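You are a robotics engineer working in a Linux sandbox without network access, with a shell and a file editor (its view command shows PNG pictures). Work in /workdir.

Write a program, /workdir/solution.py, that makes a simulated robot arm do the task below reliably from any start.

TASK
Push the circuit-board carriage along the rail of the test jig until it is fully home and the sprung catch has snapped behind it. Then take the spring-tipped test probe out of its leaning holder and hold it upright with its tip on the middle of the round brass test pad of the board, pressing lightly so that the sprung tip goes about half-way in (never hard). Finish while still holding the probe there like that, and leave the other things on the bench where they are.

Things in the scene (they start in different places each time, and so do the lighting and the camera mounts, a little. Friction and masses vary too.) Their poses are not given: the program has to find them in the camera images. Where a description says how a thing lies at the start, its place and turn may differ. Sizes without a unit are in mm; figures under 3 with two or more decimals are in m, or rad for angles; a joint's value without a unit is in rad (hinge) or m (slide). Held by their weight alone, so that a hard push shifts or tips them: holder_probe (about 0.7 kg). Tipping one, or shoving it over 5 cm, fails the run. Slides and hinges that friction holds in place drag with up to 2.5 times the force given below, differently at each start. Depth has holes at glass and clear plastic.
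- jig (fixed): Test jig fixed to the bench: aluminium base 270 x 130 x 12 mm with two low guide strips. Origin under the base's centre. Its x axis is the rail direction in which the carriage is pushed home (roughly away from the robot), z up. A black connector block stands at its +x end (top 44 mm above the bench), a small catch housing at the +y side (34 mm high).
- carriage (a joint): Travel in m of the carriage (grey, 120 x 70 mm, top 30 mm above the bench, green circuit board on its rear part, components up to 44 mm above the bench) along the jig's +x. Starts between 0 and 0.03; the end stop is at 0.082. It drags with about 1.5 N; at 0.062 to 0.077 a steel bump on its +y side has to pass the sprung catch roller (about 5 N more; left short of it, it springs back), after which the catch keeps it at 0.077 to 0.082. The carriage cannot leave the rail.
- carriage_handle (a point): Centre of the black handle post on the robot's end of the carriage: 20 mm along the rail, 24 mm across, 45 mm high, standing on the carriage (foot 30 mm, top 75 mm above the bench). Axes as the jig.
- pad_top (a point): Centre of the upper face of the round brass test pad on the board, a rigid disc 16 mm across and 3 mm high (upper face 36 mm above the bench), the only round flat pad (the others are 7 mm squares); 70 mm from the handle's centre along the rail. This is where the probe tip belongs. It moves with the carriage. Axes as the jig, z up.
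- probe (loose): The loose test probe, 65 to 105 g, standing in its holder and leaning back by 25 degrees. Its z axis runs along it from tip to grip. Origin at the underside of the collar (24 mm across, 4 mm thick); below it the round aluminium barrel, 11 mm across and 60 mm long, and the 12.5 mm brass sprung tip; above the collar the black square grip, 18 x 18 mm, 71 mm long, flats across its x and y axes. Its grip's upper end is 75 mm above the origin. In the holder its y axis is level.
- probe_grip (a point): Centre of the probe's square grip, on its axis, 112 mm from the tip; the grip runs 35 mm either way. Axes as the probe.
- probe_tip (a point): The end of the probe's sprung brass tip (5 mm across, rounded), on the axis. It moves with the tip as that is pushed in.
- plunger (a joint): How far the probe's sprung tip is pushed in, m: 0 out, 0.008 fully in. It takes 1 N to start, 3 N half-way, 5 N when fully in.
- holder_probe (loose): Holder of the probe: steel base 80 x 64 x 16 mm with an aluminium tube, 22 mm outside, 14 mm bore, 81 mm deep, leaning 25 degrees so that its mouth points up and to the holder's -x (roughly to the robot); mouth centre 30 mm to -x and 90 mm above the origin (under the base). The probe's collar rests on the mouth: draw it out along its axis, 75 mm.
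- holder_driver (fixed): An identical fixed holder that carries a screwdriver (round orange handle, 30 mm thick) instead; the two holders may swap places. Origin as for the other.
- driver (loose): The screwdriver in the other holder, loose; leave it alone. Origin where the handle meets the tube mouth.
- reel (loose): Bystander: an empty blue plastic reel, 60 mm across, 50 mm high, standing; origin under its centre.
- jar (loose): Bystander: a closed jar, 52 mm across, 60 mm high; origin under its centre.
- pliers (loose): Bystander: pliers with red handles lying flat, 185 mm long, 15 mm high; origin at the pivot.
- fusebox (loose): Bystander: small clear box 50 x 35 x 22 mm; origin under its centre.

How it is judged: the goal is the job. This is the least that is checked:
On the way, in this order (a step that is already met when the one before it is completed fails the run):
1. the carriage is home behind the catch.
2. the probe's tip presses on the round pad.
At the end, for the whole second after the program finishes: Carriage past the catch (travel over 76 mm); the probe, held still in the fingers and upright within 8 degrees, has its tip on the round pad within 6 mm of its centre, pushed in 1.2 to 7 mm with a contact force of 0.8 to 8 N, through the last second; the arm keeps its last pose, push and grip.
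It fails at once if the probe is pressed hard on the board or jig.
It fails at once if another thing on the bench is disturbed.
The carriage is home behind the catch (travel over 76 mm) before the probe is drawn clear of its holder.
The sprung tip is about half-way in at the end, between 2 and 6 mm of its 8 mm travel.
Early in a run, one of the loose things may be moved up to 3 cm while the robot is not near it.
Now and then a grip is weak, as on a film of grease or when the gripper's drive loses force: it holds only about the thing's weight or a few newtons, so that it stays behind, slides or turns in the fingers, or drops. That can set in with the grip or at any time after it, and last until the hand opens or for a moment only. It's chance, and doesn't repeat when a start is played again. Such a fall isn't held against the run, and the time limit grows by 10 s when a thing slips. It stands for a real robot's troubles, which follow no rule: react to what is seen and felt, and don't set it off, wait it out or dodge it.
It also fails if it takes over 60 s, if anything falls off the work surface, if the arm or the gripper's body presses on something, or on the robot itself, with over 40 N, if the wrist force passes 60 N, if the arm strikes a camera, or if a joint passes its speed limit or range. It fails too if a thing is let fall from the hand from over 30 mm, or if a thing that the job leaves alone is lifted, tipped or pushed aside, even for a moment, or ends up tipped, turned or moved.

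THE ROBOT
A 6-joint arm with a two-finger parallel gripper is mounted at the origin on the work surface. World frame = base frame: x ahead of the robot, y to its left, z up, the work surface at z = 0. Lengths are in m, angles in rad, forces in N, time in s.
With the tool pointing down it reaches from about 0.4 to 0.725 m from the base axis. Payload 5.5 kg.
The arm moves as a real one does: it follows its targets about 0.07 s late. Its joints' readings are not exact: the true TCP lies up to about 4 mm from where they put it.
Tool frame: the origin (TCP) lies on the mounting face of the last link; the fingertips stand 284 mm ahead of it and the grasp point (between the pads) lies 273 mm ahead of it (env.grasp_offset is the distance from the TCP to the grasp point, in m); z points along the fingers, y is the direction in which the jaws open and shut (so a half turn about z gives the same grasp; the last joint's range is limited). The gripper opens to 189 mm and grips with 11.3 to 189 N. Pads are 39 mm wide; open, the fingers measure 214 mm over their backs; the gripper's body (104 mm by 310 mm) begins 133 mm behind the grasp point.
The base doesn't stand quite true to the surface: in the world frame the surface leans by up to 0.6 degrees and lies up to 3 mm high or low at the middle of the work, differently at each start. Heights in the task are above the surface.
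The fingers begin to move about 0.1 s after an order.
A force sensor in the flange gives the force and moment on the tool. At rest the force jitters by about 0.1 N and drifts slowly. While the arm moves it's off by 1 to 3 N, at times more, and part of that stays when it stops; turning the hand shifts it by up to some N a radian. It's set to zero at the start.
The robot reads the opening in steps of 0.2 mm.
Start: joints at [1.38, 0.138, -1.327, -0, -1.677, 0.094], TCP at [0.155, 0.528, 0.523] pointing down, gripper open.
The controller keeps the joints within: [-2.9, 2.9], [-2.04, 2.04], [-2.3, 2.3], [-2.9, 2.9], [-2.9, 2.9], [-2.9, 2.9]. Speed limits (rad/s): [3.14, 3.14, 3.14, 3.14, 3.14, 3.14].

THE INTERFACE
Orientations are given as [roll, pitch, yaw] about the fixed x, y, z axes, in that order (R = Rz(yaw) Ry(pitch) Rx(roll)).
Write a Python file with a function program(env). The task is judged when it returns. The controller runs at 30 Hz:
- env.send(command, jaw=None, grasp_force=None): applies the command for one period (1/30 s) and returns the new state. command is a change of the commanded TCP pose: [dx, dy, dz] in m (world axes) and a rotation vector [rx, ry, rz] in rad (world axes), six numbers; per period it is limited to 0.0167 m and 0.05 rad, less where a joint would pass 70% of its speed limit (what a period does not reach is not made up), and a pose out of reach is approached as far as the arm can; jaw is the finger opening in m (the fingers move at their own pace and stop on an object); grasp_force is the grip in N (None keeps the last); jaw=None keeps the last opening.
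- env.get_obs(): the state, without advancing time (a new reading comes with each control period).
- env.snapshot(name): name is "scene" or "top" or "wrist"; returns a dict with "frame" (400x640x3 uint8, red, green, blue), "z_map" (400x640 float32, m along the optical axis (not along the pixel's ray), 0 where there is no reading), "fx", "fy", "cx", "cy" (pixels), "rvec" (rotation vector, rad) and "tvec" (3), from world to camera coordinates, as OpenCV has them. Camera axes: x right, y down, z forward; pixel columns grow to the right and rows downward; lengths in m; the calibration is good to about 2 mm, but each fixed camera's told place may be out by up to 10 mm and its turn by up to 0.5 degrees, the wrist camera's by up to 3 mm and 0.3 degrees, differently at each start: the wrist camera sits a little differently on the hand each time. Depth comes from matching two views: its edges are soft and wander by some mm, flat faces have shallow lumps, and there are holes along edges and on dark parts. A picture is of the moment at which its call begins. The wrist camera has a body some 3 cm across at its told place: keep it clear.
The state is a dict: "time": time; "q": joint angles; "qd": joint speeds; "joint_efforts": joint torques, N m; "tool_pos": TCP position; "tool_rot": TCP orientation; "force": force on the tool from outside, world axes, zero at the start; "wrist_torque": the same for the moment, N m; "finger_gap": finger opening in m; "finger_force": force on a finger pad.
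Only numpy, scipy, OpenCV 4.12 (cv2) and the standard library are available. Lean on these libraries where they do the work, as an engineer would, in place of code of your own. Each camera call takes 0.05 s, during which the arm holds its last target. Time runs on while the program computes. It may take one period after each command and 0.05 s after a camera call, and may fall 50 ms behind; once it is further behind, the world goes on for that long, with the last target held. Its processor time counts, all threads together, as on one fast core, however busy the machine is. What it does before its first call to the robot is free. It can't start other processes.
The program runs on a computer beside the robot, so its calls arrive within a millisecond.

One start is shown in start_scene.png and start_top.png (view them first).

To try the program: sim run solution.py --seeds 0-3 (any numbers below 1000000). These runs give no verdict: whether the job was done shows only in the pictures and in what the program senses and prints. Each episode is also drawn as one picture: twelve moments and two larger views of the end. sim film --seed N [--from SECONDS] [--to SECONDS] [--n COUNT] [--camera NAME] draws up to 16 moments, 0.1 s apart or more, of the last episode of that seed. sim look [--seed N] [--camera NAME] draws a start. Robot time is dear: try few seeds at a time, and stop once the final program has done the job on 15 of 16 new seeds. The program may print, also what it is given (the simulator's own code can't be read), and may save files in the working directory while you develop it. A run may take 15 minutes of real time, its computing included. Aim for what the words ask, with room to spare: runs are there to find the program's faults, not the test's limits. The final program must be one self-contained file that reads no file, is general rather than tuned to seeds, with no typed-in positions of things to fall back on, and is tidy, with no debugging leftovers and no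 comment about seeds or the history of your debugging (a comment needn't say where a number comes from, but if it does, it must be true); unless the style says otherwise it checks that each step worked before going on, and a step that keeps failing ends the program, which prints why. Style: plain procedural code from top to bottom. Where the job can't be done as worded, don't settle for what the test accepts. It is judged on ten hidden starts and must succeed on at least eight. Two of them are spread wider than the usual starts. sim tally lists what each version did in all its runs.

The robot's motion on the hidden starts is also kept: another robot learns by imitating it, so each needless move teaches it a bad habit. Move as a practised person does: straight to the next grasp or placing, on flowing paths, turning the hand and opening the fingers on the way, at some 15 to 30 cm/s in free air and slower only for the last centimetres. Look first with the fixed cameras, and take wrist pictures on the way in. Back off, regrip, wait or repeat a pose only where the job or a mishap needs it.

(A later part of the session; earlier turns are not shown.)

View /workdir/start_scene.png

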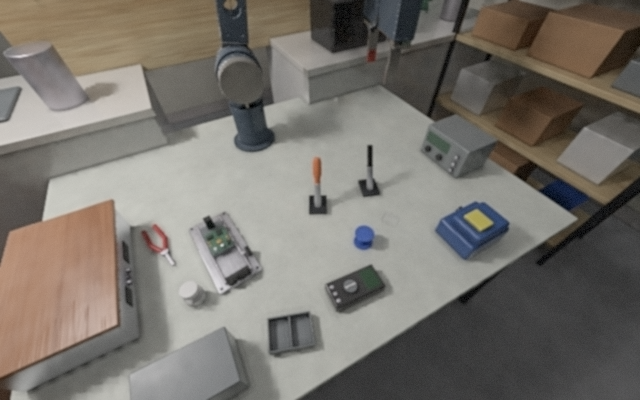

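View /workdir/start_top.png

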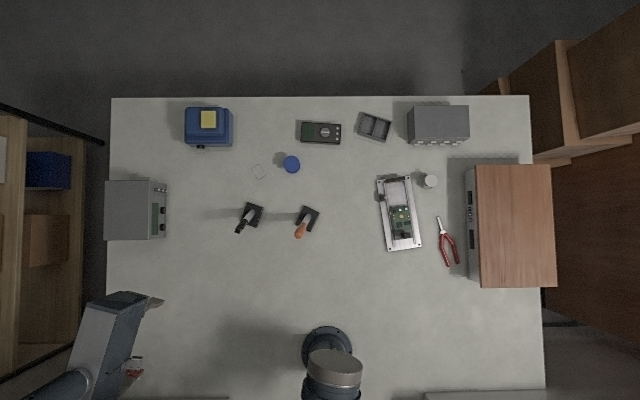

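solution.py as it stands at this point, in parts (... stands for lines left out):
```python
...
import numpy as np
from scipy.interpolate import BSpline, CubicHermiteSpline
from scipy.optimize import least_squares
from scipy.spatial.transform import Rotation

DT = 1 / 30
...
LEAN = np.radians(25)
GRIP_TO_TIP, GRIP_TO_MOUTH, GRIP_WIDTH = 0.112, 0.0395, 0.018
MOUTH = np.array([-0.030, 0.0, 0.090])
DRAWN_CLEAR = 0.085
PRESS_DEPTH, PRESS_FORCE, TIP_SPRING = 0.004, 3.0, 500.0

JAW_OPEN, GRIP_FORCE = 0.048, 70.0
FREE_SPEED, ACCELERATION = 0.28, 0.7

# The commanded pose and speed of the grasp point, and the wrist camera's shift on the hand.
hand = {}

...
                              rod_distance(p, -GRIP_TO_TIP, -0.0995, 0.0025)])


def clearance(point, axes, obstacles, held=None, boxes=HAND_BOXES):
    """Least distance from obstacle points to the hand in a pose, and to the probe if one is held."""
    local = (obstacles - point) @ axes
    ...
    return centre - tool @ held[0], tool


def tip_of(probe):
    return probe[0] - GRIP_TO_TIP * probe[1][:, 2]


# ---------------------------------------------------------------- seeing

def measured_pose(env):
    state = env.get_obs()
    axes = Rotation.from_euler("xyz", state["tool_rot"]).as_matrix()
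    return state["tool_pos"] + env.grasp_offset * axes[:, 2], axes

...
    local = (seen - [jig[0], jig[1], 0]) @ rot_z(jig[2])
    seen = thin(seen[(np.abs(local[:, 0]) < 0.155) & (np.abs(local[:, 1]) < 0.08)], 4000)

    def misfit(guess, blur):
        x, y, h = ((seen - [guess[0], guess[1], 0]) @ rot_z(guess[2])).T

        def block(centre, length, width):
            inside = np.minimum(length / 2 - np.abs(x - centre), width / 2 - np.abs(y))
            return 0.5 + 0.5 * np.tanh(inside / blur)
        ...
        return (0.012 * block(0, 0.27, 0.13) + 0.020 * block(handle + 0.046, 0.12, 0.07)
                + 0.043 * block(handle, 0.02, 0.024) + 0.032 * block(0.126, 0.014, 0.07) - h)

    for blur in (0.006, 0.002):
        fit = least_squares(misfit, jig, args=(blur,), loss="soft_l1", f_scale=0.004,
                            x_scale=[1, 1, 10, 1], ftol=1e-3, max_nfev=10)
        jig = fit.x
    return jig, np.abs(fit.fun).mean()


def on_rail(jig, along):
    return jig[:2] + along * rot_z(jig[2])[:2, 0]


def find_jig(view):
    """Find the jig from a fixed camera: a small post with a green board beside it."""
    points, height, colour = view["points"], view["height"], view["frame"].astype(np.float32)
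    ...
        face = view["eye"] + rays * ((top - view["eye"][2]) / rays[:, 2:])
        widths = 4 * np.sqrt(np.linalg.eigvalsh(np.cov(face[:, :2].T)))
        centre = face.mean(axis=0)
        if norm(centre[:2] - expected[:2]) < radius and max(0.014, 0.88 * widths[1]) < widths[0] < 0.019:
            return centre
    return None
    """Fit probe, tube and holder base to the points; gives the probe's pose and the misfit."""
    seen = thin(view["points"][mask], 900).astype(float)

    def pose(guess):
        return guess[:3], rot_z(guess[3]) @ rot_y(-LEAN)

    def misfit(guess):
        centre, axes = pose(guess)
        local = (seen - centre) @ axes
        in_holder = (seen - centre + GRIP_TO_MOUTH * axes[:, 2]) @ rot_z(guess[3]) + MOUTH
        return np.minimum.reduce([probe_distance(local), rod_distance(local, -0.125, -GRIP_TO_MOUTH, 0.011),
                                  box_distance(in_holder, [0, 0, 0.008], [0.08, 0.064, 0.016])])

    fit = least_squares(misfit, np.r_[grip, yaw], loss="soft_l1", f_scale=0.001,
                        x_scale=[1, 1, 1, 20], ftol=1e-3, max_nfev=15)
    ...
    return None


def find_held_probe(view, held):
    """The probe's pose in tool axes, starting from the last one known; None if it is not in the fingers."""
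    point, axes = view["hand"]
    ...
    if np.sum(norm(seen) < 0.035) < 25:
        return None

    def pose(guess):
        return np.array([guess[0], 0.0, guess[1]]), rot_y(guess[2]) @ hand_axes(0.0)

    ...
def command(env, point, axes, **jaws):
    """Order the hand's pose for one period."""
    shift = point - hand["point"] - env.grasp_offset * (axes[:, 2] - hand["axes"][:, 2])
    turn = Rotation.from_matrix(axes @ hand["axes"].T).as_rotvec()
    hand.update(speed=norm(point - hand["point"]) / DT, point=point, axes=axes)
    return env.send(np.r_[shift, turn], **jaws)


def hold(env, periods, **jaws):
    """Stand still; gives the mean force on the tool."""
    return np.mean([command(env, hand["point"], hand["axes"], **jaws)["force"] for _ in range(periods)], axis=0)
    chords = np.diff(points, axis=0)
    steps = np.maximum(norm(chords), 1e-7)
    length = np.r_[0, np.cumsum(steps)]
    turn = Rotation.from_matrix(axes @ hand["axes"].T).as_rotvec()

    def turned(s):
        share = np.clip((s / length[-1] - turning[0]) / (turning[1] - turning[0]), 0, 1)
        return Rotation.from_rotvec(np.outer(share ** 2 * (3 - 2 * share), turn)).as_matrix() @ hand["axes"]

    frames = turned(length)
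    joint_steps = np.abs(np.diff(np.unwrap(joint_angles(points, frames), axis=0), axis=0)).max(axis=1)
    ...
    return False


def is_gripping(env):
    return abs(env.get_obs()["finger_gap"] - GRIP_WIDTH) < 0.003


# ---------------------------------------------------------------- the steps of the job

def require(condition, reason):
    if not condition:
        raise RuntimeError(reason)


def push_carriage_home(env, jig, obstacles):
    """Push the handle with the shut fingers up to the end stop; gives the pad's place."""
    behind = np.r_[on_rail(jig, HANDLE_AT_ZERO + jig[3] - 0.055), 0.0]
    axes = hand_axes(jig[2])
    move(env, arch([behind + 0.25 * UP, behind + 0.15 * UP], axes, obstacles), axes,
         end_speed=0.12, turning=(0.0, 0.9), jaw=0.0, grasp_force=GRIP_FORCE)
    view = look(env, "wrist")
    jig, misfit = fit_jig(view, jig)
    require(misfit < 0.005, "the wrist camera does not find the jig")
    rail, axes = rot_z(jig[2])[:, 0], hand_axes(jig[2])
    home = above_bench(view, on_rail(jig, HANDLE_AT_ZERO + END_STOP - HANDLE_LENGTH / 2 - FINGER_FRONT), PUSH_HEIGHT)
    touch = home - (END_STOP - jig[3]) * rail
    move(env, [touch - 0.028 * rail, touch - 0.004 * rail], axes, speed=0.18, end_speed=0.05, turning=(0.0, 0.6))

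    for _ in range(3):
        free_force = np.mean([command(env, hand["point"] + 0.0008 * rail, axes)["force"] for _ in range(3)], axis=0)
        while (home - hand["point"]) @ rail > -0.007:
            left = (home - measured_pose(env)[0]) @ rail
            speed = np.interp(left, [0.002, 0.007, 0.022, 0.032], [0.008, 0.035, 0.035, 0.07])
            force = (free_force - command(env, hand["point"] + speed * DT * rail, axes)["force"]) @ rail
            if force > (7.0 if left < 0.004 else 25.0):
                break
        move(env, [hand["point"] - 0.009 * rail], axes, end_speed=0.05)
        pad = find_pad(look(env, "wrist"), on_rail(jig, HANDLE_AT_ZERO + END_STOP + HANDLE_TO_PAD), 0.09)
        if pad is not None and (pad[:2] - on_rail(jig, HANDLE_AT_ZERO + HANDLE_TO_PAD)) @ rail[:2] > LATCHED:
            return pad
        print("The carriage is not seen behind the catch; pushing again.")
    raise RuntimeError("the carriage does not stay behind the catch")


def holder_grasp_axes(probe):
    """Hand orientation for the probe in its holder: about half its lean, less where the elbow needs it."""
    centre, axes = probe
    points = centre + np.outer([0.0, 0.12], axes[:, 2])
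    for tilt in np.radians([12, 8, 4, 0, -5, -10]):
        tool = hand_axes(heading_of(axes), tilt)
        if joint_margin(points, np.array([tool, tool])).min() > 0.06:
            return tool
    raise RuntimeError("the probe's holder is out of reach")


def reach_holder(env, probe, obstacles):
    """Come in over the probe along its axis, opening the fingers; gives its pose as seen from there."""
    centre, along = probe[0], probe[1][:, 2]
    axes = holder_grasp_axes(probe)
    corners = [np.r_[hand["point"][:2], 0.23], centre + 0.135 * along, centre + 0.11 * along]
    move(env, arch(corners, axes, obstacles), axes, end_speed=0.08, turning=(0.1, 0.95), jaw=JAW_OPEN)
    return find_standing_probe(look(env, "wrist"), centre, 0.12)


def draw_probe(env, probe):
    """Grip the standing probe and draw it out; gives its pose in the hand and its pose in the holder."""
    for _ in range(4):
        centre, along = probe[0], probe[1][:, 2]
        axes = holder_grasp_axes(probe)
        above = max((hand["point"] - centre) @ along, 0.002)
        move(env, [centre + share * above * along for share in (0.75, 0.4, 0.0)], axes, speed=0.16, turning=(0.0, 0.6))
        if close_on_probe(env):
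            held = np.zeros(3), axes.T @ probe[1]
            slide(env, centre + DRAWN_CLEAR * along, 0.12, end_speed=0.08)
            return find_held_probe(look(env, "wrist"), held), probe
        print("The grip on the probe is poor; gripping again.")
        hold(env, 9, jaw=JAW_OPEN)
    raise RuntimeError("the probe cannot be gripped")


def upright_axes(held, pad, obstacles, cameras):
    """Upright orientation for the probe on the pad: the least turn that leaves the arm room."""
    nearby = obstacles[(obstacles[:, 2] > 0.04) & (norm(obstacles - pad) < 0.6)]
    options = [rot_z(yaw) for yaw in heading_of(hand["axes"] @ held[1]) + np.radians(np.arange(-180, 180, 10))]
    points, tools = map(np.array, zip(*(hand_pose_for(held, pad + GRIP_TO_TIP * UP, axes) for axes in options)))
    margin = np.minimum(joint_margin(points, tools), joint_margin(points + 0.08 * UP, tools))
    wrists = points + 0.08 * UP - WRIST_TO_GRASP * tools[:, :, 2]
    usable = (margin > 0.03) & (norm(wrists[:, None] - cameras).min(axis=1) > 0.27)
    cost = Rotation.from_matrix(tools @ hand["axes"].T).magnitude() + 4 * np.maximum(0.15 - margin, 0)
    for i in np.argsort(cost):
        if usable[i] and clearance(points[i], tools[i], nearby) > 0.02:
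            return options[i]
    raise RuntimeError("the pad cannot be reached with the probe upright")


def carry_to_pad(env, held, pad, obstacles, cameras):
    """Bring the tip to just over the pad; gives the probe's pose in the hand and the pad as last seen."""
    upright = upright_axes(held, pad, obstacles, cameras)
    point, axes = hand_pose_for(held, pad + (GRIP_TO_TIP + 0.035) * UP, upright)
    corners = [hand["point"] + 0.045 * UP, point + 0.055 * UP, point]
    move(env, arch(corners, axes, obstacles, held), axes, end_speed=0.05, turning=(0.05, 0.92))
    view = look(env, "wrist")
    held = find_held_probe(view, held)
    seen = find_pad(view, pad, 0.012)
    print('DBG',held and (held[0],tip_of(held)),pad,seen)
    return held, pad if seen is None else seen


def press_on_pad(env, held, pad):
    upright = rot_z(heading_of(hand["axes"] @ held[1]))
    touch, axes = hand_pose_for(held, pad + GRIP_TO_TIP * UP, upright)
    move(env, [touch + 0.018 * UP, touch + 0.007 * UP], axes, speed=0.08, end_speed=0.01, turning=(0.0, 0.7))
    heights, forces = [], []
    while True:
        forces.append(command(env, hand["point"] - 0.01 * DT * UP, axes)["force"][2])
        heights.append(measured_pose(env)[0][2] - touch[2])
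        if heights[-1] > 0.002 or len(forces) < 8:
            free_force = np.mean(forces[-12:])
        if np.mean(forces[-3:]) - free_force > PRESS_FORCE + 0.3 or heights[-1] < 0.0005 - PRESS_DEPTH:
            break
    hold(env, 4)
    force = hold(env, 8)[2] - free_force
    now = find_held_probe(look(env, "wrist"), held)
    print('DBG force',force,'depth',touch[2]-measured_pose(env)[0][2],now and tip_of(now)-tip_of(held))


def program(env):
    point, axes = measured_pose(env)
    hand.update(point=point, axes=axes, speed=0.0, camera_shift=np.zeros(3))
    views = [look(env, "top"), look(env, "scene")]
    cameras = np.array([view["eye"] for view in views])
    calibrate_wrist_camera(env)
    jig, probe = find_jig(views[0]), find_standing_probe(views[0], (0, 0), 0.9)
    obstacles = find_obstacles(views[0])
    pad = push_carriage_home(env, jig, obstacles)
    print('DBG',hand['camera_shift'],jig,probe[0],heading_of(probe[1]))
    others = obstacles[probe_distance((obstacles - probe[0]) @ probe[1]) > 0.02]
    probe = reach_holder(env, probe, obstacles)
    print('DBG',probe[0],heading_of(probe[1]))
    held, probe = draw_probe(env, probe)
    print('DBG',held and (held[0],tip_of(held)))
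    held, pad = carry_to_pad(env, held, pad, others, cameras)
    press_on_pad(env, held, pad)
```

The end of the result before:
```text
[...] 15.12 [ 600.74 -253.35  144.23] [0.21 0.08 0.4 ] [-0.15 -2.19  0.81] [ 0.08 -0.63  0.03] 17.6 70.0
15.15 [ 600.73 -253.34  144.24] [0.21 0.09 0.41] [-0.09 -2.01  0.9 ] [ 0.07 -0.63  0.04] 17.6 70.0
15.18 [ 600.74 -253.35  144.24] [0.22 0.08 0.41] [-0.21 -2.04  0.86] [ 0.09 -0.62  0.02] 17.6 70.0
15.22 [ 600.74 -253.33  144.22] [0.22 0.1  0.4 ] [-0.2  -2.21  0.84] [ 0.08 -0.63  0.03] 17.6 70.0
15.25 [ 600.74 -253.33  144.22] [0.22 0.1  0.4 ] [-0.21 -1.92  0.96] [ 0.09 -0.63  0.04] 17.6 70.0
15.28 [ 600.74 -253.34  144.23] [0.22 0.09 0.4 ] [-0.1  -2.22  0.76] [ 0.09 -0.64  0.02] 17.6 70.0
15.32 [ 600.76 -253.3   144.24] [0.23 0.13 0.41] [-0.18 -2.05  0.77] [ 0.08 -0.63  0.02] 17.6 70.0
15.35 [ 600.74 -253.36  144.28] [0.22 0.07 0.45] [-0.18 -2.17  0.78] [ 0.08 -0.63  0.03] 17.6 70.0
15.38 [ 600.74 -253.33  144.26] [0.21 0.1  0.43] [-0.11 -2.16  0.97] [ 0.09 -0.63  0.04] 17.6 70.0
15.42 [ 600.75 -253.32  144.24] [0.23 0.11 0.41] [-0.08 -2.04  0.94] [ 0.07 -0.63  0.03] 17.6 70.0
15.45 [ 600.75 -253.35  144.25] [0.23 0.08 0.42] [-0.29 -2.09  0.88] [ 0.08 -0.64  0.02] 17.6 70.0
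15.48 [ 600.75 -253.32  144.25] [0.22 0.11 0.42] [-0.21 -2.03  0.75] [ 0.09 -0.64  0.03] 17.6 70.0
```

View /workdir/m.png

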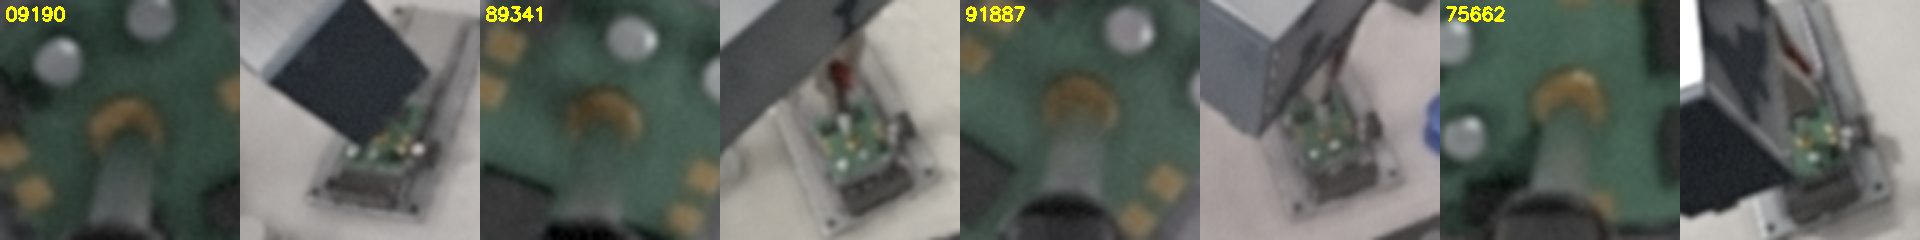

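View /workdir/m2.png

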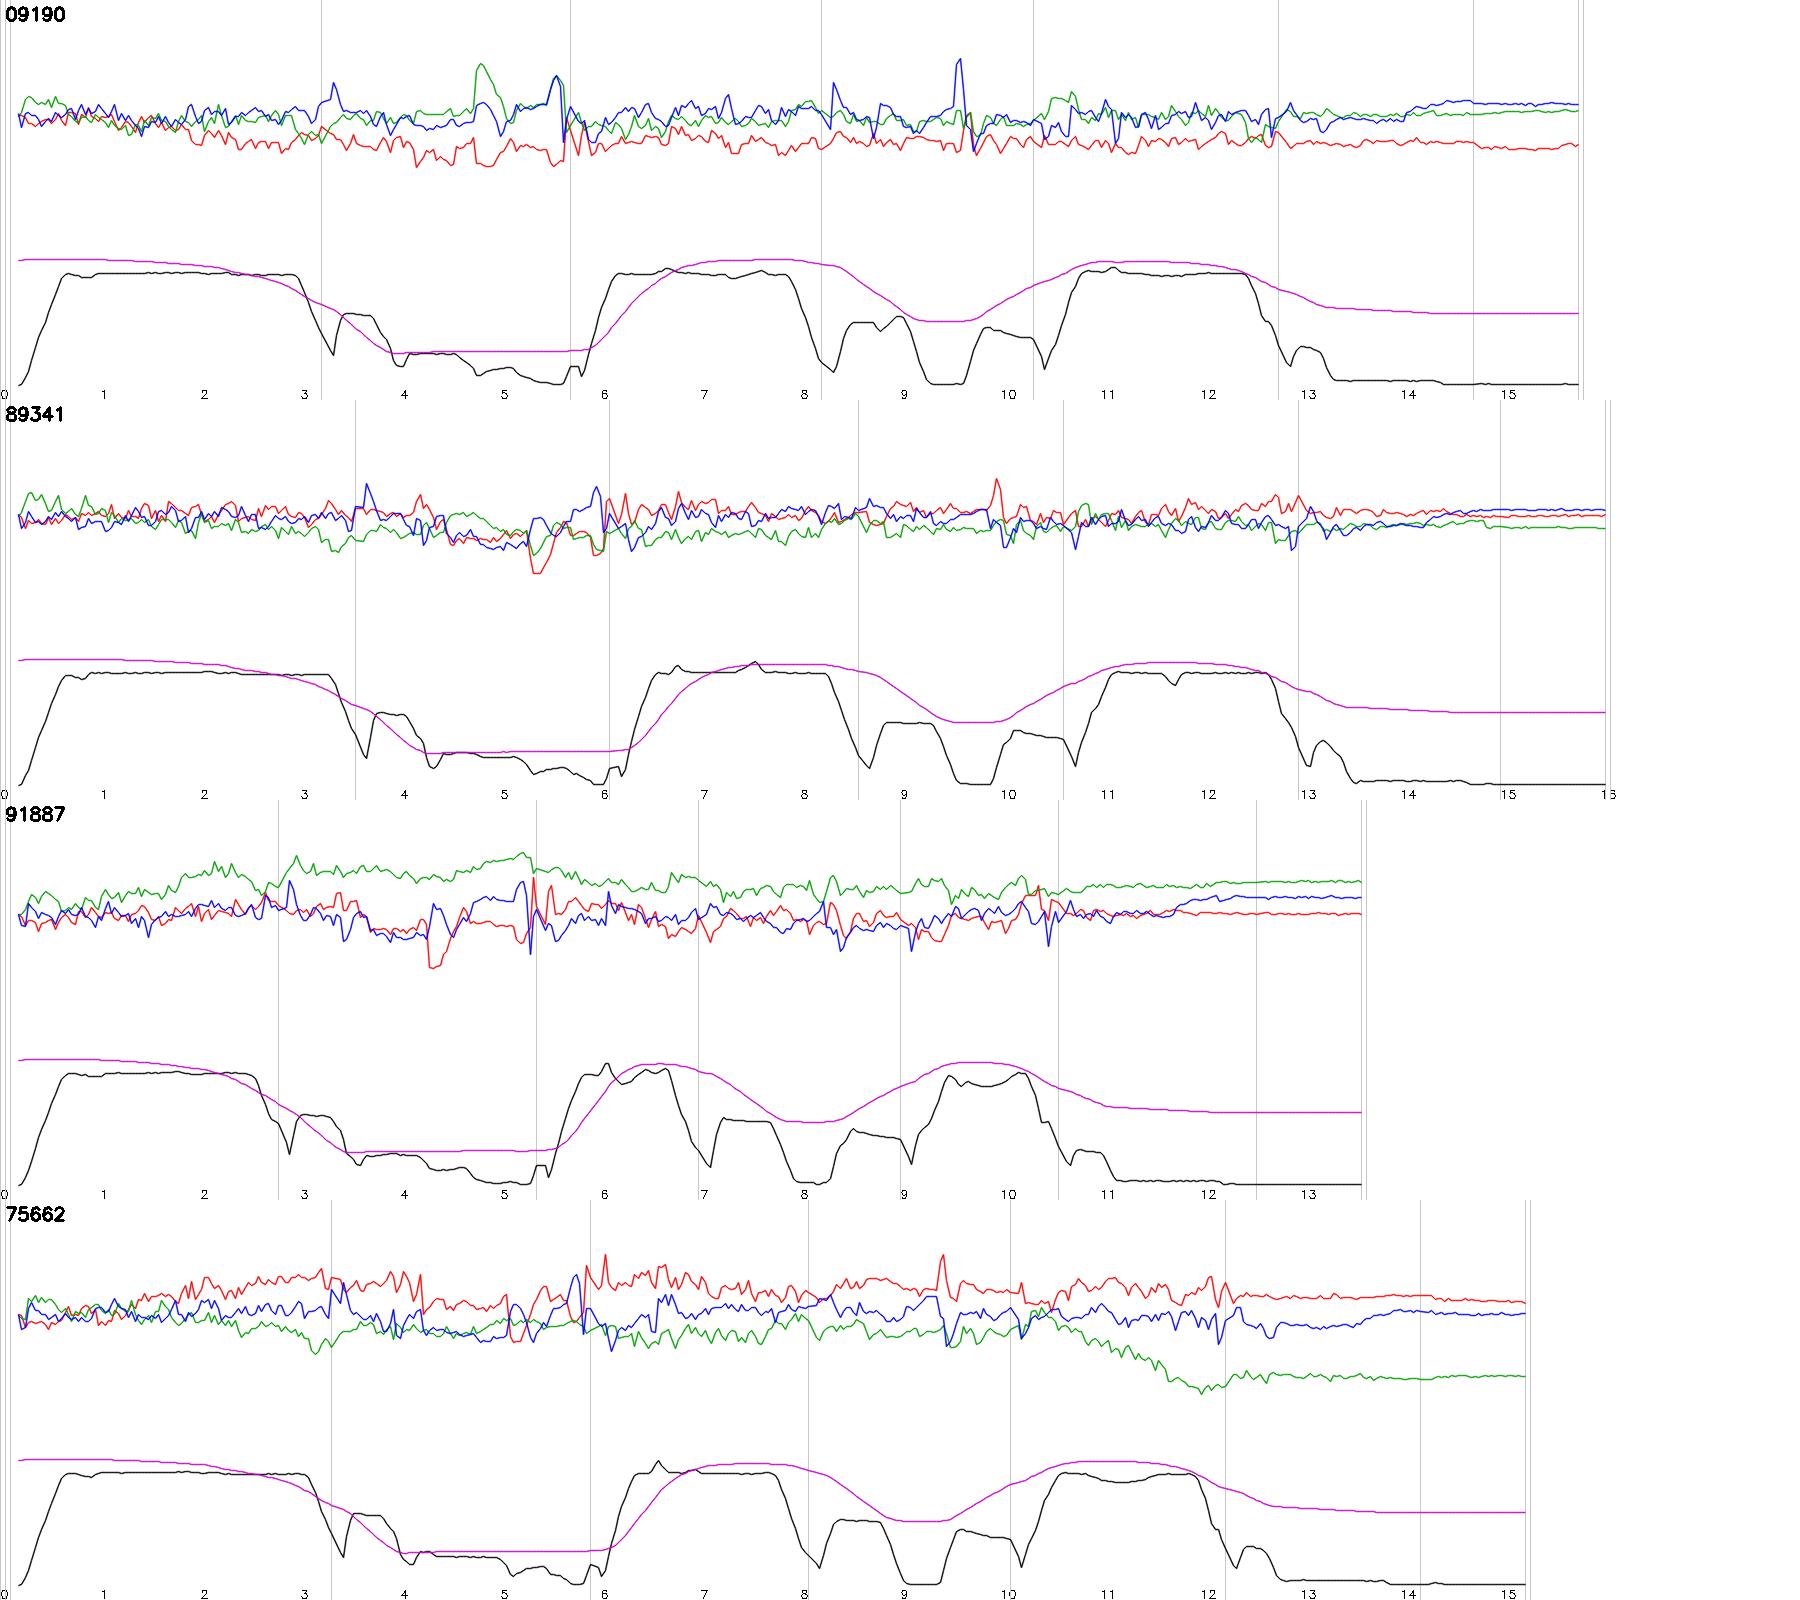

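```bash
cd /workdir; cp solution.py v1.py; cat > edit.py <<'E'
s=open('v1.py').read()
def rep(a,b):
    global s
    assert s.count(a)==1,a
    s=s.replace(a,b)
def between(a,b,new):
    global s
    i=s.index(a);j=s.index(b,i) if b else len(s)
    s=s[:i]+new+s[j:]
rep("from scipy.spatial.transform","from scipy.spatial import cKDTree\nfrom scipy.spatial.transform")
rep("JAW_OPEN, GRIP_FORCE = 0.048, 70.0","JAW_OPEN, GRIP_FORCE, FIRM_GRIP_FORCE = 0.048, 70.0, 140.0")
rep("# The commanded pose and speed of the grasp point, and the wrist camera's shift on the hand.",
    "# The grasp point's commanded pose and speed, the wrist camera's shift on the hand,\n# and \"held\": the probe's pose in tool axes while it is in the fingers.")
rep("def clearance(",'''def holder_distance(points, seat):
    """Signed distance from world points to the holder in which the probe has the pose seat."""
    centre, axes = seat
    in_holder = (points - centre + GRIP_TO_MOUTH * axes[:, 2]) @ rot_z(heading_of(axes)) + MOUTH
    return np.minimum(rod_distance((points - centre) @ axes, -0.125, -GRIP_TO_MOUTH, 0.011),
                      box_distance(in_holder, [0, 0, 0.008], [0.08, 0.064, 0.016]))


def jig_relief(jig, xy, blur, grow=0.0):
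    """Height of the jig (x, y, yaw, travel) at world places: base, carriage, handle, connector and catch."""
    x, y = ((xy - jig[:2]) @ rot_z(jig[2])[:2, :2]).T
    handle = HANDLE_AT_ZERO + jig[3]
    blocks = [(0, 0, 0.27, 0.13, 0.012), (handle + 0.046, 0, 0.12, 0.07, 0.02), (handle, 0, 0.02, 0.024, 0.043),
              (0.126, 0, 0.014, 0.07, 0.032), (0.066, 0.057, 0.026, 0.015, 0.022)]
    height = 0.0
    for mid_x, mid_y, length, width, rise in blocks:
        inside = np.minimum(length / 2 - np.abs(x - mid_x), width / 2 - np.abs(y - mid_y)) + grow
        height = height + rise * (0.5 + 0.5 * np.tanh(inside / blur))
    return height


def on_rail(jig, along):
    return jig[:2] + along * rot_z(jig[2])[:2, 0]


def clearance(''')
rep('''def tip_of(probe):
    return probe[0] - GRIP_TO_TIP * probe[1][:, 2]
''','''def tip_of(probe):
    return probe[0] - GRIP_TO_TIP * probe[1][:, 2]


def turning_to(axes, shares):
    """Orientations at the given shares of an eased turn from the hand's present one."""
    turn = Rotation.from_matrix(axes @ hand["axes"].T).as_rotvec()
    return Rotation.from_rotvec(np.outer(shares ** 2 * (3 - 2 * shares), turn)).as_matrix() @ hand["axes"]
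''')
between("    def misfit(guess, blur):","    for blur in",'''    def misfit(guess, blur):
        return jig_relief(guess, seen[:, :2], blur) - seen[:, 2]

''')
rep('''def on_rail(jig, along):
    return jig[:2] + along * rot_z(jig[2])[:2, 0]


def find_jig''','def find_jig')
rep("max(0.014, 0.88 * widths[1]) < widths[0] < 0.019:","0.014 < widths[0] < 0.019 and widths[1] < 0.022:")
between("        local = (seen - centre) @ axes\n        in_holder","    fit = least",'''        return np.minimum(probe_distance((seen - centre) @ axes), holder_distance(seen, (centre, axes)))

''')
between("def find_held_probe","    def pose(guess):\n        return np.array([guess[0]",'''def find_fallen_probe(view, scene):
    """Pose of the probe lying on the bench or the jig: the shape that the known things do not explain."""
    mask = view["smooth"] & (view["height"] > 0.006) & (view["height"] < 0.11) & near(view, view["eye"], 0.35)
    points, height = view["points"][mask].astype(float), view["height"][mask]
    new = height > jig_relief(scene["jig"], points[:, :2], 0.001, grow=0.004) + 0.008
    new[new] = holder_distance(points[new], scene["seat"]) > 0.005
    new[new] = cKDTree(scene["clutter"][:, :2]).query(points[new, :2], distance_upper_bound=0.02)[0] > 0.015
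    mask[mask] = new
    best, most = None, 0.6
    for rows, cols in blobs(cv2.dilate(mask.astype(np.uint8), np.ones((5, 5))), 500):
        seen = thin(view["points"][rows, cols][mask[rows, cols]], 400).astype(float)
        middle = np.median(seen, axis=0)
        line = np.linalg.eigh(np.cov(seen.T))[1][:, 2]
        if not 0.055 < np.ptp(seen @ line) < 0.19:
            continue

        def pose(guess):
            return guess[:3], Rotation.from_euler("ZYZ", guess[3:]).as_matrix()

        def misfit(guess):
            centre, axes = pose(guess)
            return probe_distance((seen - centre) @ axes)

        for along in (line, -line):
            grip = middle + (np.percentile((seen - middle) @ along, 98) - 0.034) * along - 0.008 * UP
            fit = least_squares(misfit, np.r_[grip, np.arctan2(along[1], along[0]), np.arccos(along[2]), 0.1],
                                loss="cauchy", f_scale=0.002, x_scale=[1, 1, 1, 20, 20, 60], ftol=1e-3, max_nfev=30)
            matched = np.mean(np.abs(fit.fun) < 0.0015)
            if matched > most:
                best, most = pose(fit.x), matched
    return best


def find_held_probe(view, held, seat):
    """The probe's pose in tool axes, starting from the last one known; None if it is not made out."""
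    point, axes = view["hand"]
    local = cv2.transform(view["points"], np.c_[axes.T, -point @ axes])
    mask = view["smooth"] & (view["height"] > 0.048) & (np.abs(local[..., 1]) < 0.005) & (local[..., 2] > -0.08)
    seen = local[mask].astype(float)
    seen = thin(seen[(norm(seen) < 0.135) & (holder_distance(view["points"][mask], seat) > 0.004)], 400)
    if len(seen) < 60:
        return None

''')
rep('''    turn = Rotation.from_matrix(axes @ hand["axes"].T).as_rotvec()

    def turned(s):
        share = np.clip((s / length[-1] - turning[0]) / (turning[1] - turning[0]), 0, 1)
        return Rotation.from_rotvec(np.outer(share ** 2 * (3 - 2 * share), turn)).as_matrix() @ hand["axes"]
''','''
    def turned(s):
        return turning_to(axes, np.interp(s / length[-1], turning, [0, 1]))
''')
between("def move(",None,'''def is_gripping(env):
    return -0.003 < env.get_obs()["finger_gap"] - GRIP_WIDTH < 0.008


def move(env, corners, axes, speed=FREE_SPEED, end_speed=0.0, turning=(0.0, 1.0), **jaws):
    """Follow a rounded path; if a held probe leaves the fingers, brake and give False."""
    for point, frame in plan_path(corners, axes, speed, end_speed, turning):
        step = point - hand["point"]
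        command(env, point, frame, **jaws)
        if hand["held"] is not None and not is_gripping(env):
            for share in np.linspace(0.9, 0, 8):
                command(env, hand["point"] + share * step, frame)
            return False
    return True


def arch(corners, axes, obstacles):
    """Raise a path's inner corners until hand and probe pass well clear of the taller obstacles."""
    corners = np.array(corners)
    shares = np.linspace(0.15, 0.85, 12)
    frames = turning_to(axes, shares)
    middle, span = (corners[-1] + hand["point"]) / 2, norm(corners[-1] - hand["point"]) / 2
    tall = obstacles[(obstacles[:, 2] > 0.105) & (norm(obstacles - middle) < span + 0.2)]
    for _ in range(8):
        points = curve([hand["point"], *corners])(shares)
        if all(clearance(*pose, tall, hand["held"], HAND_BOXES[:3]) > 0.028 for pose in zip(points, frames)):
            break
        corners[:-1, 2] += 0.015
    return corners


def slide(env, goal, speed, end_speed=0.0, force_limit=np.inf):
    """Move the probe straight, steering against the arm's sideways lag; False if it is blocked or lost."""
    direction = (goal - hand["point"]) / norm(goal - hand["point"])
    free_force, steer = env.get_obs()["force"], np.zeros(3)
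    for point, axes in plan_path([goal], hand["axes"], speed, end_speed):
        error = measured_pose(env)[0] - point
        steer += 0.5 * (direction * (error @ direction) - error - steer)
        force = (free_force - command(env, point + steer, axes)["force"]) @ direction
        if force > force_limit or not is_gripping(env):
            return False
    return True


def close_on(env, probe):
    """Shut the fingers on the probe, whose world pose is given; True if they stop firmly at its width."""
    for _ in range(18):
        hold(env, 1, jaw=0.0, grasp_force=GRIP_FORCE)
        if env.get_obs()["finger_force"] > 0.7 * GRIP_FORCE:
            point, axes = measured_pose(env)
            command(env, point, hand["axes"])
            hand.update(held=((probe[0] - point) @ axes * [1, 0, 1], axes.T @ probe[1]), speed=0.0)
            return is_gripping(env)
    return False


def open_fingers(env):
    hand["held"] = None
    hold(env, 9, jaw=JAW_OPEN)


def probe_in_world(env):
    point, axes = measured_pose(env)
    return point + axes @ hand["held"][0], axes @ hand["held"][1]


def check_slip(env, view, scene):
    """Update the held probe's pose from a wrist picture; gives how far its tip moved (infinite if unseen)."""
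    held = find_held_probe(view, hand["held"], scene["seat"]) if is_gripping(env) else None
    if held is None:
        return np.inf
    slip = norm(tip_of(held) - tip_of(hand["held"]))
    hand["held"] = held
    return slip


# ---------------------------------------------------------------- the steps of the job

def require(condition, reason):
    if not condition:
        raise RuntimeError(reason)


def survey(env):
    """Find the jig, the probe's seat in its holder and everything else from the fixed cameras."""
    top, side = look(env, "top"), look(env, "scene")
    jig = find_jig(top)
    if jig is None:
        jig = find_jig(side)
    seat = find_standing_probe(top, (0, 0), 0.9) or find_standing_probe(side, (0, 0), 0.9)
    require(jig is not None, "the jig is not found")
    require(seat is not None, "the probe is not found")
    things = find_obstacles(top)
    other = ((jig_relief(jig, things[:, :2], 0.001, grow=0.008) < 0.006) & (holder_distance(things, seat) > 0.015)
             & (probe_distance((things - seat[0]) @ seat[1]) > 0.02))
    return {"jig": jig, "seat": seat, "things": things, "clutter": things[other],
            "cameras": np.array([top["eye"], side["eye"]])}


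def push_carriage_home(env, scene):
    """Push the handle with the shut fingers up to the end stop, and see that the carriage stays there."""
    jig = scene["jig"]
    behind = np.r_[on_rail(jig, HANDLE_AT_ZERO + jig[3] - 0.055), 0.0]
    axes = hand_axes(jig[2])
    move(env, arch([behind + 0.25 * UP, behind + 0.15 * UP], axes, scene["things"]), axes,
         end_speed=0.14, turning=(0.0, 0.9), jaw=0.0, grasp_force=GRIP_FORCE)
    view = look(env, "wrist")
    jig, misfit = fit_jig(view, jig)
    require(misfit < 0.005, "the wrist camera does not find the jig")
    rail, axes = rot_z(jig[2])[:, 0], hand_axes(jig[2])
    home = above_bench(view, on_rail(jig, HANDLE_AT_ZERO + END_STOP - HANDLE_LENGTH / 2 - FINGER_FRONT), PUSH_HEIGHT)
    touch = home - (END_STOP - jig[3]) * rail
    move(env, [touch - 0.028 * rail, touch - 0.008 * rail], axes, speed=0.18, end_speed=0.06, turning=(0.0, 0.6))
    free_force = np.mean([command(env, hand["point"] + 0.06 * DT * rail, axes)["force"] for _ in range(4)], axis=0)

    pad_at_zero = on_rail(jig, HANDLE_AT_ZERO + HANDLE_TO_PAD)
    for stop_force in (7.5, 12.0, 16.0):
        while (home - hand["point"]) @ rail > -0.007:
            left = (home - measured_pose(env)[0]) @ rail
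            speed = np.interp(left, [0.002, 0.007, 0.022, 0.032], [0.009, 0.035, 0.035, 0.07])
            force = (free_force - command(env, hand["point"] + speed * DT * rail, axes)["force"]) @ rail
            if force > (stop_force if left < 0.003 else 25.0):
                break
        move(env, [hand["point"] - 0.009 * rail], axes, end_speed=0.05)
        pad = find_pad(look(env, "wrist"), pad_at_zero, 0.1)
        if pad is not None and (pad[:2] - pad_at_zero) @ rail[:2] > LATCHED:
            scene.update(jig=np.r_[jig[:3], END_STOP], pad=pad)
            return
        print("The carriage is not seen behind the catch; pushing again.")
    raise RuntimeError("the carriage does not stay behind the catch")


def holder_grasp_axes(seat):
    """Hand orientation for the probe in its holder: about half its lean, less where the elbow needs it."""
    points = seat[0] + np.outer([0.0, 0.12], seat[1][:, 2])
    for tilt in np.radians([12, 8, 4, 0, -5, -10, -15]):
        axes = hand_axes(heading_of(seat[1]), tilt)
        if joint_margin(points, np.array([axes, axes])).min() > 0.06:
            return axes
    raise RuntimeError("the probe's holder is out of reach")


def reach_holder(env, scene):
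    """Come in over the holder along its axis, opening the fingers; True if the probe is seen standing in it."""
    centre, along = scene["seat"][0], scene["seat"][1][:, 2]
    axes = holder_grasp_axes(scene["seat"])
    corners = [centre + 0.11 * along]
    if norm(corners[0] - hand["point"]) > 0.1:
        corners = arch([np.r_[hand["point"][:2], 0.23], centre + 0.135 * along, *corners], axes, scene["things"])
    move(env, corners, axes, end_speed=0.1, turning=(0.1, 0.95), jaw=JAW_OPEN)
    seat = find_standing_probe(look(env, "wrist"), centre, 0.12)
    scene["seat"] = seat or scene["seat"]
    return seat is not None


def draw_probe(env, scene):
    """Grip the standing probe and draw it out along its axis; True if it comes without slipping."""
    centre, along = scene["seat"][0], scene["seat"][1][:, 2]
    above = (hand["point"] - centre) @ along
    move(env, [centre + share * above * along for share in (0.75, 0.4, 0.0)], holder_grasp_axes(scene["seat"]),
         speed=0.16, turning=(0.0, 0.6))
    if not close_on(env, scene["seat"]):
        open_fingers(env)
        return False
    return (slide(env, centre + DRAWN_CLEAR * along, 0.12, end_speed=0.08)
            and check_slip(env, look(env, "wrist"), scene) < 0.006)


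def search_for_probe(env, scene):
    """Look down on where the probe was lost, then further round; gives its pose and whether it stands."""
    here = hand["point"][:2]
    outward = here / norm(here)
    for xy in (here, here - 0.13 * outward, scene["jig"][:2], scene["seat"][0][:2], here + 0.13 * outward):
        spot = np.r_[xy / norm(xy) * np.clip(norm(xy) - 0.04, 0.3, 0.68), 0.27]
        move(env, [np.r_[hand["point"][:2], 0.28], spot], hand_axes(np.arctan2(xy[1], xy[0])), jaw=0.18)
        hold(env, 8)
        view = look(env, "wrist")
        seat = find_standing_probe(view, scene["seat"][0], 0.12)
        probe = seat or find_fallen_probe(view, scene)
        if probe is not None:
            return probe, seat is not None
    raise RuntimeError("the probe is lost and cannot be found")


def fallen_grasp(probe, scene):
    """A hand pose on the lying probe's grip, slanted towards the tip as far as room and reach allow."""
    centre, along = probe[0], probe[1][:, 2]
    yaw = np.arctan2(-along[1], -along[0])
    level = rot_z(yaw) @ rot_y(-np.arccos(along[2]))
    grid = centre[:2] + np.mgrid[-0.1:0.1:0.005, -0.1:0.1:0.005].reshape(2, -1).T
    relief = jig_relief(scene["jig"], grid, 0.0005)
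    ground = np.c_[grid, relief + scene["pad"][2] - PAD_HEIGHT][relief > 0.006]
    block = scene["seat"][0] + np.mgrid[-0.12:0.12:0.008, -0.12:0.12:0.008, -0.12:0:0.008].reshape(3, -1).T
    obstacles = np.r_[scene["clutter"][norm(scene["clutter"] - centre) < 0.45], ground,
                      block[holder_distance(block, scene["seat"]) < 0.002]]
    best, most = None, -0.004
    for tilt in np.radians([35, 25, 45, 15, 5]):
        for shift in (0.0, 0.018, -0.012):
            axes = hand_axes(yaw, tilt)
            overhang = np.abs(level[:, 0] @ axes) @ [0.0195, 0, 0.011]
            point = centre + shift * along + (overhang - 0.006) * level[:, 0]
            if joint_margin(np.array([point, point + 0.14 * UP]), np.array([axes, axes])).min() < 0.05:
                continue
            room = min(clearance(point, axes, obstacles, boxes=HAND_BOXES[:1]),
                       clearance(point, axes, obstacles, boxes=HAND_BOXES[1:]) - 0.015, 0.004)
            if room > most:
                best, most = (point, axes, level), room
    require(best is not None, "the fallen probe lies where the hand cannot grip it")
    return best


def pick_up_probe(env, probe, scene):
    """Pick up the fallen probe by its grip; True if it is then seen in the fingers."""
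    point, axes, level = fallen_grasp(probe, scene)
    move(env, arch([point + 0.22 * UP, point + 0.12 * UP], axes, scene["clutter"]), axes,
         turning=(0.0, 0.8), jaw=JAW_OPEN)
    probe = find_fallen_probe(look(env, "wrist"), scene) or probe
    point, axes, level = fallen_grasp(probe, scene)
    move(env, [point + 0.07 * UP, point + 0.015 * UP], axes, speed=0.15, end_speed=0.04, turning=(0.0, 0.5))
    move(env, [point], axes, speed=0.04)
    if not close_on(env, (probe[0], level)):
        open_fingers(env)
        return False
    return move(env, [point + 0.14 * UP], axes, end_speed=0.08) and check_slip(env, look(env, "wrist"), scene) < 0.1


def carry(env, scene, centre, options, speed=FREE_SPEED, end_speed=0.0):
    """Carry the probe to a place, in that one of the orientations which takes least turning and leaves room."""
    points, tools = map(np.array, zip(*(hand_pose_for(hand["held"], centre, axes) for axes in options)))
    along = options[0][:, 2]
    margin = np.minimum(joint_margin(points - 0.05 * along, tools), joint_margin(points + 0.04 * along, tools))
    cost = Rotation.from_matrix(tools @ hand["axes"].T).magnitude() + 4 * np.maximum(0.15 - margin, 0)
    nearby = scene["clutter"][(scene["clutter"][:, 2] > 0.04) & (norm(scene["clutter"] - centre) < 0.6)]
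    nearby = np.r_[nearby, [scene["seat"][0] - GRIP_TO_MOUTH * scene["seat"][1][:, 2]]]
    shares = np.linspace(0.1, 1, 14)
    for i in np.argsort(cost):
        point, axes = points[i], tools[i]
        wrist = point + 0.04 * along - WRIST_TO_GRASP * axes[:, 2]
        if margin[i] < 0.03 or norm(scene["cameras"] - wrist).min() < 0.27:
            continue
        corners = [np.r_[hand["point"][:2], max(hand["point"][2] + 0.02, 0.25)], point + 0.05 * along, point]
        on_the_way = joint_margin(curve([hand["point"], *corners])(shares), turning_to(axes, shares))
        if on_the_way.min() > 0 and clearance(point - 0.045 * along, axes, nearby) > 0.015:
            return move(env, arch(corners, axes, scene["clutter"]), axes, speed, end_speed, turning=(0.05, 0.92))
    raise RuntimeError("the arm cannot bring the probe to where it must go")


def pose_over_pad(scene, height):
    """The hand pose that holds the probe upright with its tip at a height over the pad."""
    upright = rot_z(heading_of(hand["axes"] @ hand["held"][1]))
    return hand_pose_for(hand["held"], scene["pad"] + (GRIP_TO_TIP + height) * UP, upright)


def bring_over_pad(env, scene):
    """Carry the probe to above the pad and measure both in one picture; True if it sits still in the fingers."""
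    uprights = [rot_z(heading_of(hand["axes"]) + yaw) for yaw in np.radians(np.arange(-180, 180, 10))]
    if not carry(env, scene, scene["pad"] + (GRIP_TO_TIP + HOVER) * UP, uprights, end_speed=0.06):
        return False
    for _ in range(3):
        view = look(env, "wrist")
        slip = check_slip(env, view, scene)
        if slip < 0.004:
            pad = find_pad(view, scene["pad"], 0.015)
            if pad is not None:
                scene["pad"] = pad
            return True
        print("The probe has shifted in the fingers; gripping harder and aiming anew.")
        point, axes = pose_over_pad(scene, HOVER)
        if joint_margin(point[None], axes[None])[0] < 0 or not move(env, [point], axes, grasp_force=FIRM_GRIP_FORCE):
            break
    return False


def press_on_pad(env, scene):
    """Lower the tip until sight and spring force together put it half-way in; True if it rests so."""
    touch, axes = pose_over_pad(scene, 0.0)
    if not move(env, [touch + 0.02 * UP, touch + 0.007 * UP], axes, speed=0.08, end_speed=0.01, turning=(0.0, 0.7)):
        return False
    forces = []

    def creep():
        forces.append(command(env, hand["point"] - 0.01 * DT * UP, axes)["force"][2])

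    def seen_depth():
        return scene["pad"][2] - tip_of(probe_in_world(env))[2]

    def felt_depth():
        return PRESS_DEPTH + (np.mean(forces[-4:]) - free_force - PRESS_FORCE) / TIP_SPRING

    while seen_depth() < -0.0015 or len(forces) < 4:
        creep()
    free_force = np.median(forces[-12:])
    for _ in range(3):
        while (seen_depth() + felt_depth()) / 2 < PRESS_DEPTH - 0.0006 and max(seen_depth(), felt_depth()) < 0.0065:
            creep()
        hold(env, 4)
        forces += [hold(env, 8)[2]] * 4
        slip = check_slip(env, look(env, "wrist"), scene)
        probe = probe_in_world(env)
        off_centre, lean = norm((tip_of(probe) - scene["pad"])[:2]), np.degrees(np.arccos(min(probe[1][2, 2], 1)))
        if np.isinf(slip) or off_centre > 0.0035 or lean > 5:
            return False
        depths = np.array([seen_depth(), felt_depth()])
        if slip < 0.0015 and abs(depths.mean() - PRESS_DEPTH) < 0.001 and np.ptp(depths) < 0.0035:
            print(f"Probe on the pad, {off_centre * 1e3:.1f} mm off centre and leaning {lean:.1f} degrees; "
                  f"its tip is in by {depths[0] * 1e3:.1f} mm as seen, {depths[1] * 1e3:.1f} mm as felt.")
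            return True
        print("The tip does not stay half-way in; gripping harder and pressing on.")
        hold(env, 4, grasp_force=FIRM_GRIP_FORCE)
    return False


def put_back(env, scene):
    """Stand the probe in its holder again and let go, so that it can be gripped anew; False if it falls."""
    if norm(probe_in_world(env)[0] - scene["seat"][0]) > 0.11:
        centre, axes = scene["seat"]
        rolls = [axes @ rot_z(quarter * np.pi / 2) for quarter in range(4)]
        if not (move(env, [hand["point"] + 0.05 * UP], hand["axes"], speed=0.15, end_speed=0.15)
                and carry(env, scene, centre + 0.1 * axes[:, 2], rolls, speed=0.2)):
            return False
    for nudge in [(0, 0), (0.0015, 0), (-0.0015, 0), (0, 0.0015), (0, -0.0015)]:
        hold(env, 4)
        check_slip(env, look(env, "wrist"), scene)
        (centre, axes), probe = scene["seat"], probe_in_world(env)
        along = axes[:, 2]
        roll = np.round(heading_of(axes.T @ probe[1]) / (np.pi / 2)) * np.pi / 2
        seated, tool = hand_pose_for(hand["held"], centre + axes[:, :2] @ nudge, axes @ rot_z(roll))
        out = (probe[0] - centre) @ along
        if out > 0.066:
            move(env, [seated + 0.09 * along, seated + 0.08 * along], tool, speed=0.08, turning=(0.0, 0.7))
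            entered = slide(env, seated + 0.05 * along, 0.025, end_speed=0.025, force_limit=5.0)
        else:
            entered = move(env, [seated + out * along], tool, speed=0.03)
        if entered:
            slide(env, seated + 0.003 * along, 0.07, force_limit=8.0)
        if not is_gripping(env):
            return False
        check_slip(env, look(env, "wrist"), scene)
        if norm(tip_of(probe_in_world(env)) - tip_of(scene["seat"])) < 0.025:
            open_fingers(env)
            return True
        slide(env, hand["point"] + (0.09 - (probe_in_world(env)[0] - centre) @ along) * along, 0.08)
    raise RuntimeError("the probe does not go back into its holder")


def hold_probe_on_pad(env, scene):
    """Fetch the probe and hold it on the pad, starting over from wherever it ends up after a slip."""
    at_holder = reach_holder(env, scene)
    for _ in range(5):
        if not at_holder:
            probe, standing = search_for_probe(env, scene)
            if standing:
                scene["seat"], at_holder = probe, True
                reach_holder(env, scene)
        taken = draw_probe(env, scene) if at_holder else pick_up_probe(env, probe, scene)
        if taken and bring_over_pad(env, scene) and press_on_pad(env, scene):
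            return
        if hand["held"] is None:
            print("The fingers did not shut firmly on the probe; gripping again.")
            continue
        print("The probe has slipped; taking it anew.")
        at_holder = is_gripping(env) and put_back(env, scene)
        if not at_holder:
            hand["held"] = None
            at_holder = norm(hand["point"] - scene["seat"][0]) < 0.11 and reach_holder(env, scene)
    raise RuntimeError("the probe keeps slipping")


def program(env):
    point, axes = measured_pose(env)
    hand.update(point=point, axes=axes, speed=0.0, camera_shift=np.zeros(3), held=None)
    try:
        scene = survey(env)
        calibrate_wrist_camera(env)
        push_carriage_home(env, scene)
        hold_probe_on_pad(env, scene)
    except RuntimeError as reason:
        print(f"Stopped: {reason}.")
''')
rep("DRAWN_CLEAR = 0.085","DRAWN_CLEAR, HOVER = 0.085, 0.04")
open('solution.py','w').write(s)
E
python3 edit.py
cat >> wrap.py <<'E'
_cs=check_slip
def check_slip(env,view,scene):
    r=_cs(env,view,scene); h=hand['held']; print('  t=%.1f slip %.1f'%(env.get_obs()['time'],r*1e3),h[0]*1e3,'swing %.1f'%np.degrees(np.arctan2(-h[1][0,2],-h[1][2,2])),'ff %.0f'%env.get_obs()['finger_force']); return r
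_fp=find_pad
def find_pad(v,e,r):
    p=_fp(v,e,r); print('  pad',p,None if p is None else 'd %.1f'%(norm(p[:2]-e[:2])*1e3)); return p
_ff=find_fallen_probe
def find_fallen_probe(v,s):
    p=_ff(v,s); print('  fallen',p and (p[0],p[1][:,2])); return p
E
cat solution.py wrap.py > dev.py; sim run dev.py --seeds 6-11
```

```text
seed 6: ran (17.08 s)
  peaks (forces smoothed over 0.04 s; joint_speed as a share of its limit): {'wrist_N': 17.87, 'joint_speed': 0.29}
  printed:
      pad [ 0.6193 -0.183   0.0401] d 81.5
      t=10.2 slip 0.9 [-1.9793  0.      1.0802] swing 12.8 ff 70
      t=12.6 slip 0.3 [-1.779   0.      1.2324] swing 12.7 ff 70
      pad [ 0.6206 -0.184   0.0399] d 1.6
      t=14.7 slip 0.4 [-1.6238  0.      1.1327] swing 12.8 ff 70
    Probe on the pad, 0.6 mm off centre and leaning 0.1 degrees; its tip is in by 4.2 mm as seen, 4.0 mm as felt.
    log 02972
seed 7: ran (16.65 s)
  peaks (forces smoothed over 0.04 s; joint_speed as a share of its limit): {'wrist_N': 14.0, 'joint_speed': 0.28}
  printed:
      pad [ 0.6175 -0.1699  0.0372] d 80.8
      t=9.8 slip 0.6 [-1.5962  0.      1.7215] swing 13.2 ff 70
      t=12.1 slip 0.4 [-1.3274  0.      1.8947] swing 13.0 ff 70
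      pad [ 0.6188 -0.1724  0.0378] d 2.8
      t=14.2 slip 0.1 [-1.4728  0.      1.8541] swing 13.1 ff 70
    Probe on the pad, 0.4 mm off centre and leaning 0.2 degrees; its tip is in by 4.9 mm as seen, 3.5 mm as felt.
    log 20883
seed 8: ran (15.25 s)
  peaks (forces smoothed over 0.04 s; joint_speed as a share of its limit): {'wrist_N': 11.43, 'joint_speed': 0.51}
  printed:
      pad [ 0.6175 -0.0395  0.0368] d 81.6
      t=9.1 slip 1.2 [-1.5706  0.      1.9166] swing 14.2 ff 70
      t=10.8 slip 0.2 [-1.577   0.      1.8425] swing 14.1 ff 70
      pad [ 0.6185 -0.0374  0.0367] d 2.3
      t=12.8 slip 0.1 [-1.4232  0.      1.8835] swing 14.0 ff 70
    Probe on the pad, 0.5 mm off centre and leaning 0.1 degrees; its tip is in by 4.3 mm as seen, 3.8 mm as felt.
    log 29499
seed 9: ran (16.62 s)
  peaks (forces smoothed over 0.04 s; joint_speed as a share of its limit): {'wrist_N': 19.05, 'joint_speed': 0.44}
  printed:
      pad [ 0.6586 -0.1217  0.0361] d 80.9
      t=10.0 slip 2.8 [-0.2318  0.      2.7387] swing 13.8 ff 70
      t=12.1 slip 0.2 [-0.1702  0.      2.7444] swing 13.7 ff 70
      pad [ 0.6611 -0.1202  0.0357] d 2.9
      t=14.2 slip 0.2 [-0.181   0.      2.8423] swing 13.8 ff 70
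    Probe on the pad, 0.5 mm off centre and leaning 0.2 degrees; its tip is in by 5.2 mm as seen, 4.0 mm as felt.
    log 83130
seed 10: ran (16.68 s)
  peaks (forces smoothed over 0.04 s; joint_speed as a share of its limit): {'wrist_N': 10.67, 'joint_speed': 0.53}
  printed:
      pad [ 0.7119 -0.1697  0.0354] d 80.8
      t=9.9 slip 1.0 [-1.0586  0.      2.0471] swing 13.3 ff 70
      t=12.3 slip 0.1 [-1.3185  0.      2.015 ] swing 13.4 ff 70
      pad [ 0.7145 -0.1726  0.0358] d 3.9
      t=14.3 slip 0.1 [-1.1164  0.      1.9352] swing 13.4 ff 70
    Probe on the pad, 0.2 mm off centre and leaning 0.0 degrees; its tip is in by 3.7 mm as seen, 3.0 mm as felt.
    log 49125
seed 11: ran (16.15 s)
  peaks (forces smoothed over 0.04 s; joint_speed as a share of its limit): {'wrist_N': 9.13, 'joint_speed': 0.49}
  printed:
      pad [ 0.6324 -0.2876  0.0323] d 80.2
      t=9.8 slip 0.2 [-1.2261  0.      0.6828] swing 13.4 ff 70
      t=11.8 slip 0.1 [-1.2012  0.      0.6206] swing 13.4 ff 70
      pad [ 0.6352 -0.2926  0.033 ] d 5.6
      t=13.8 slip 0.0 [-1.1482  0.      0.5907] swing 13.4 ff 70
    Probe on the pad, 0.5 mm off centre and leaning 0.1 degrees; its tip is in by 3.1 mm as seen, 3.6 mm as felt.
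    log 25348
seed 6 drawn, picture: /workdir/pics/film_18_6.png
seed 7 drawn, picture: /workdir/pics/film_18_7.png
seed 8 drawn, picture: /workdir/pics/film_18_8.png
seed 9 drawn, picture: /workdir/pics/film_18_9.png
seed 10 drawn, picture: /workdir/pics/film_18_10.png
seed 11 drawn, picture: /workdir/pics/film_18_11.png
6 run
```

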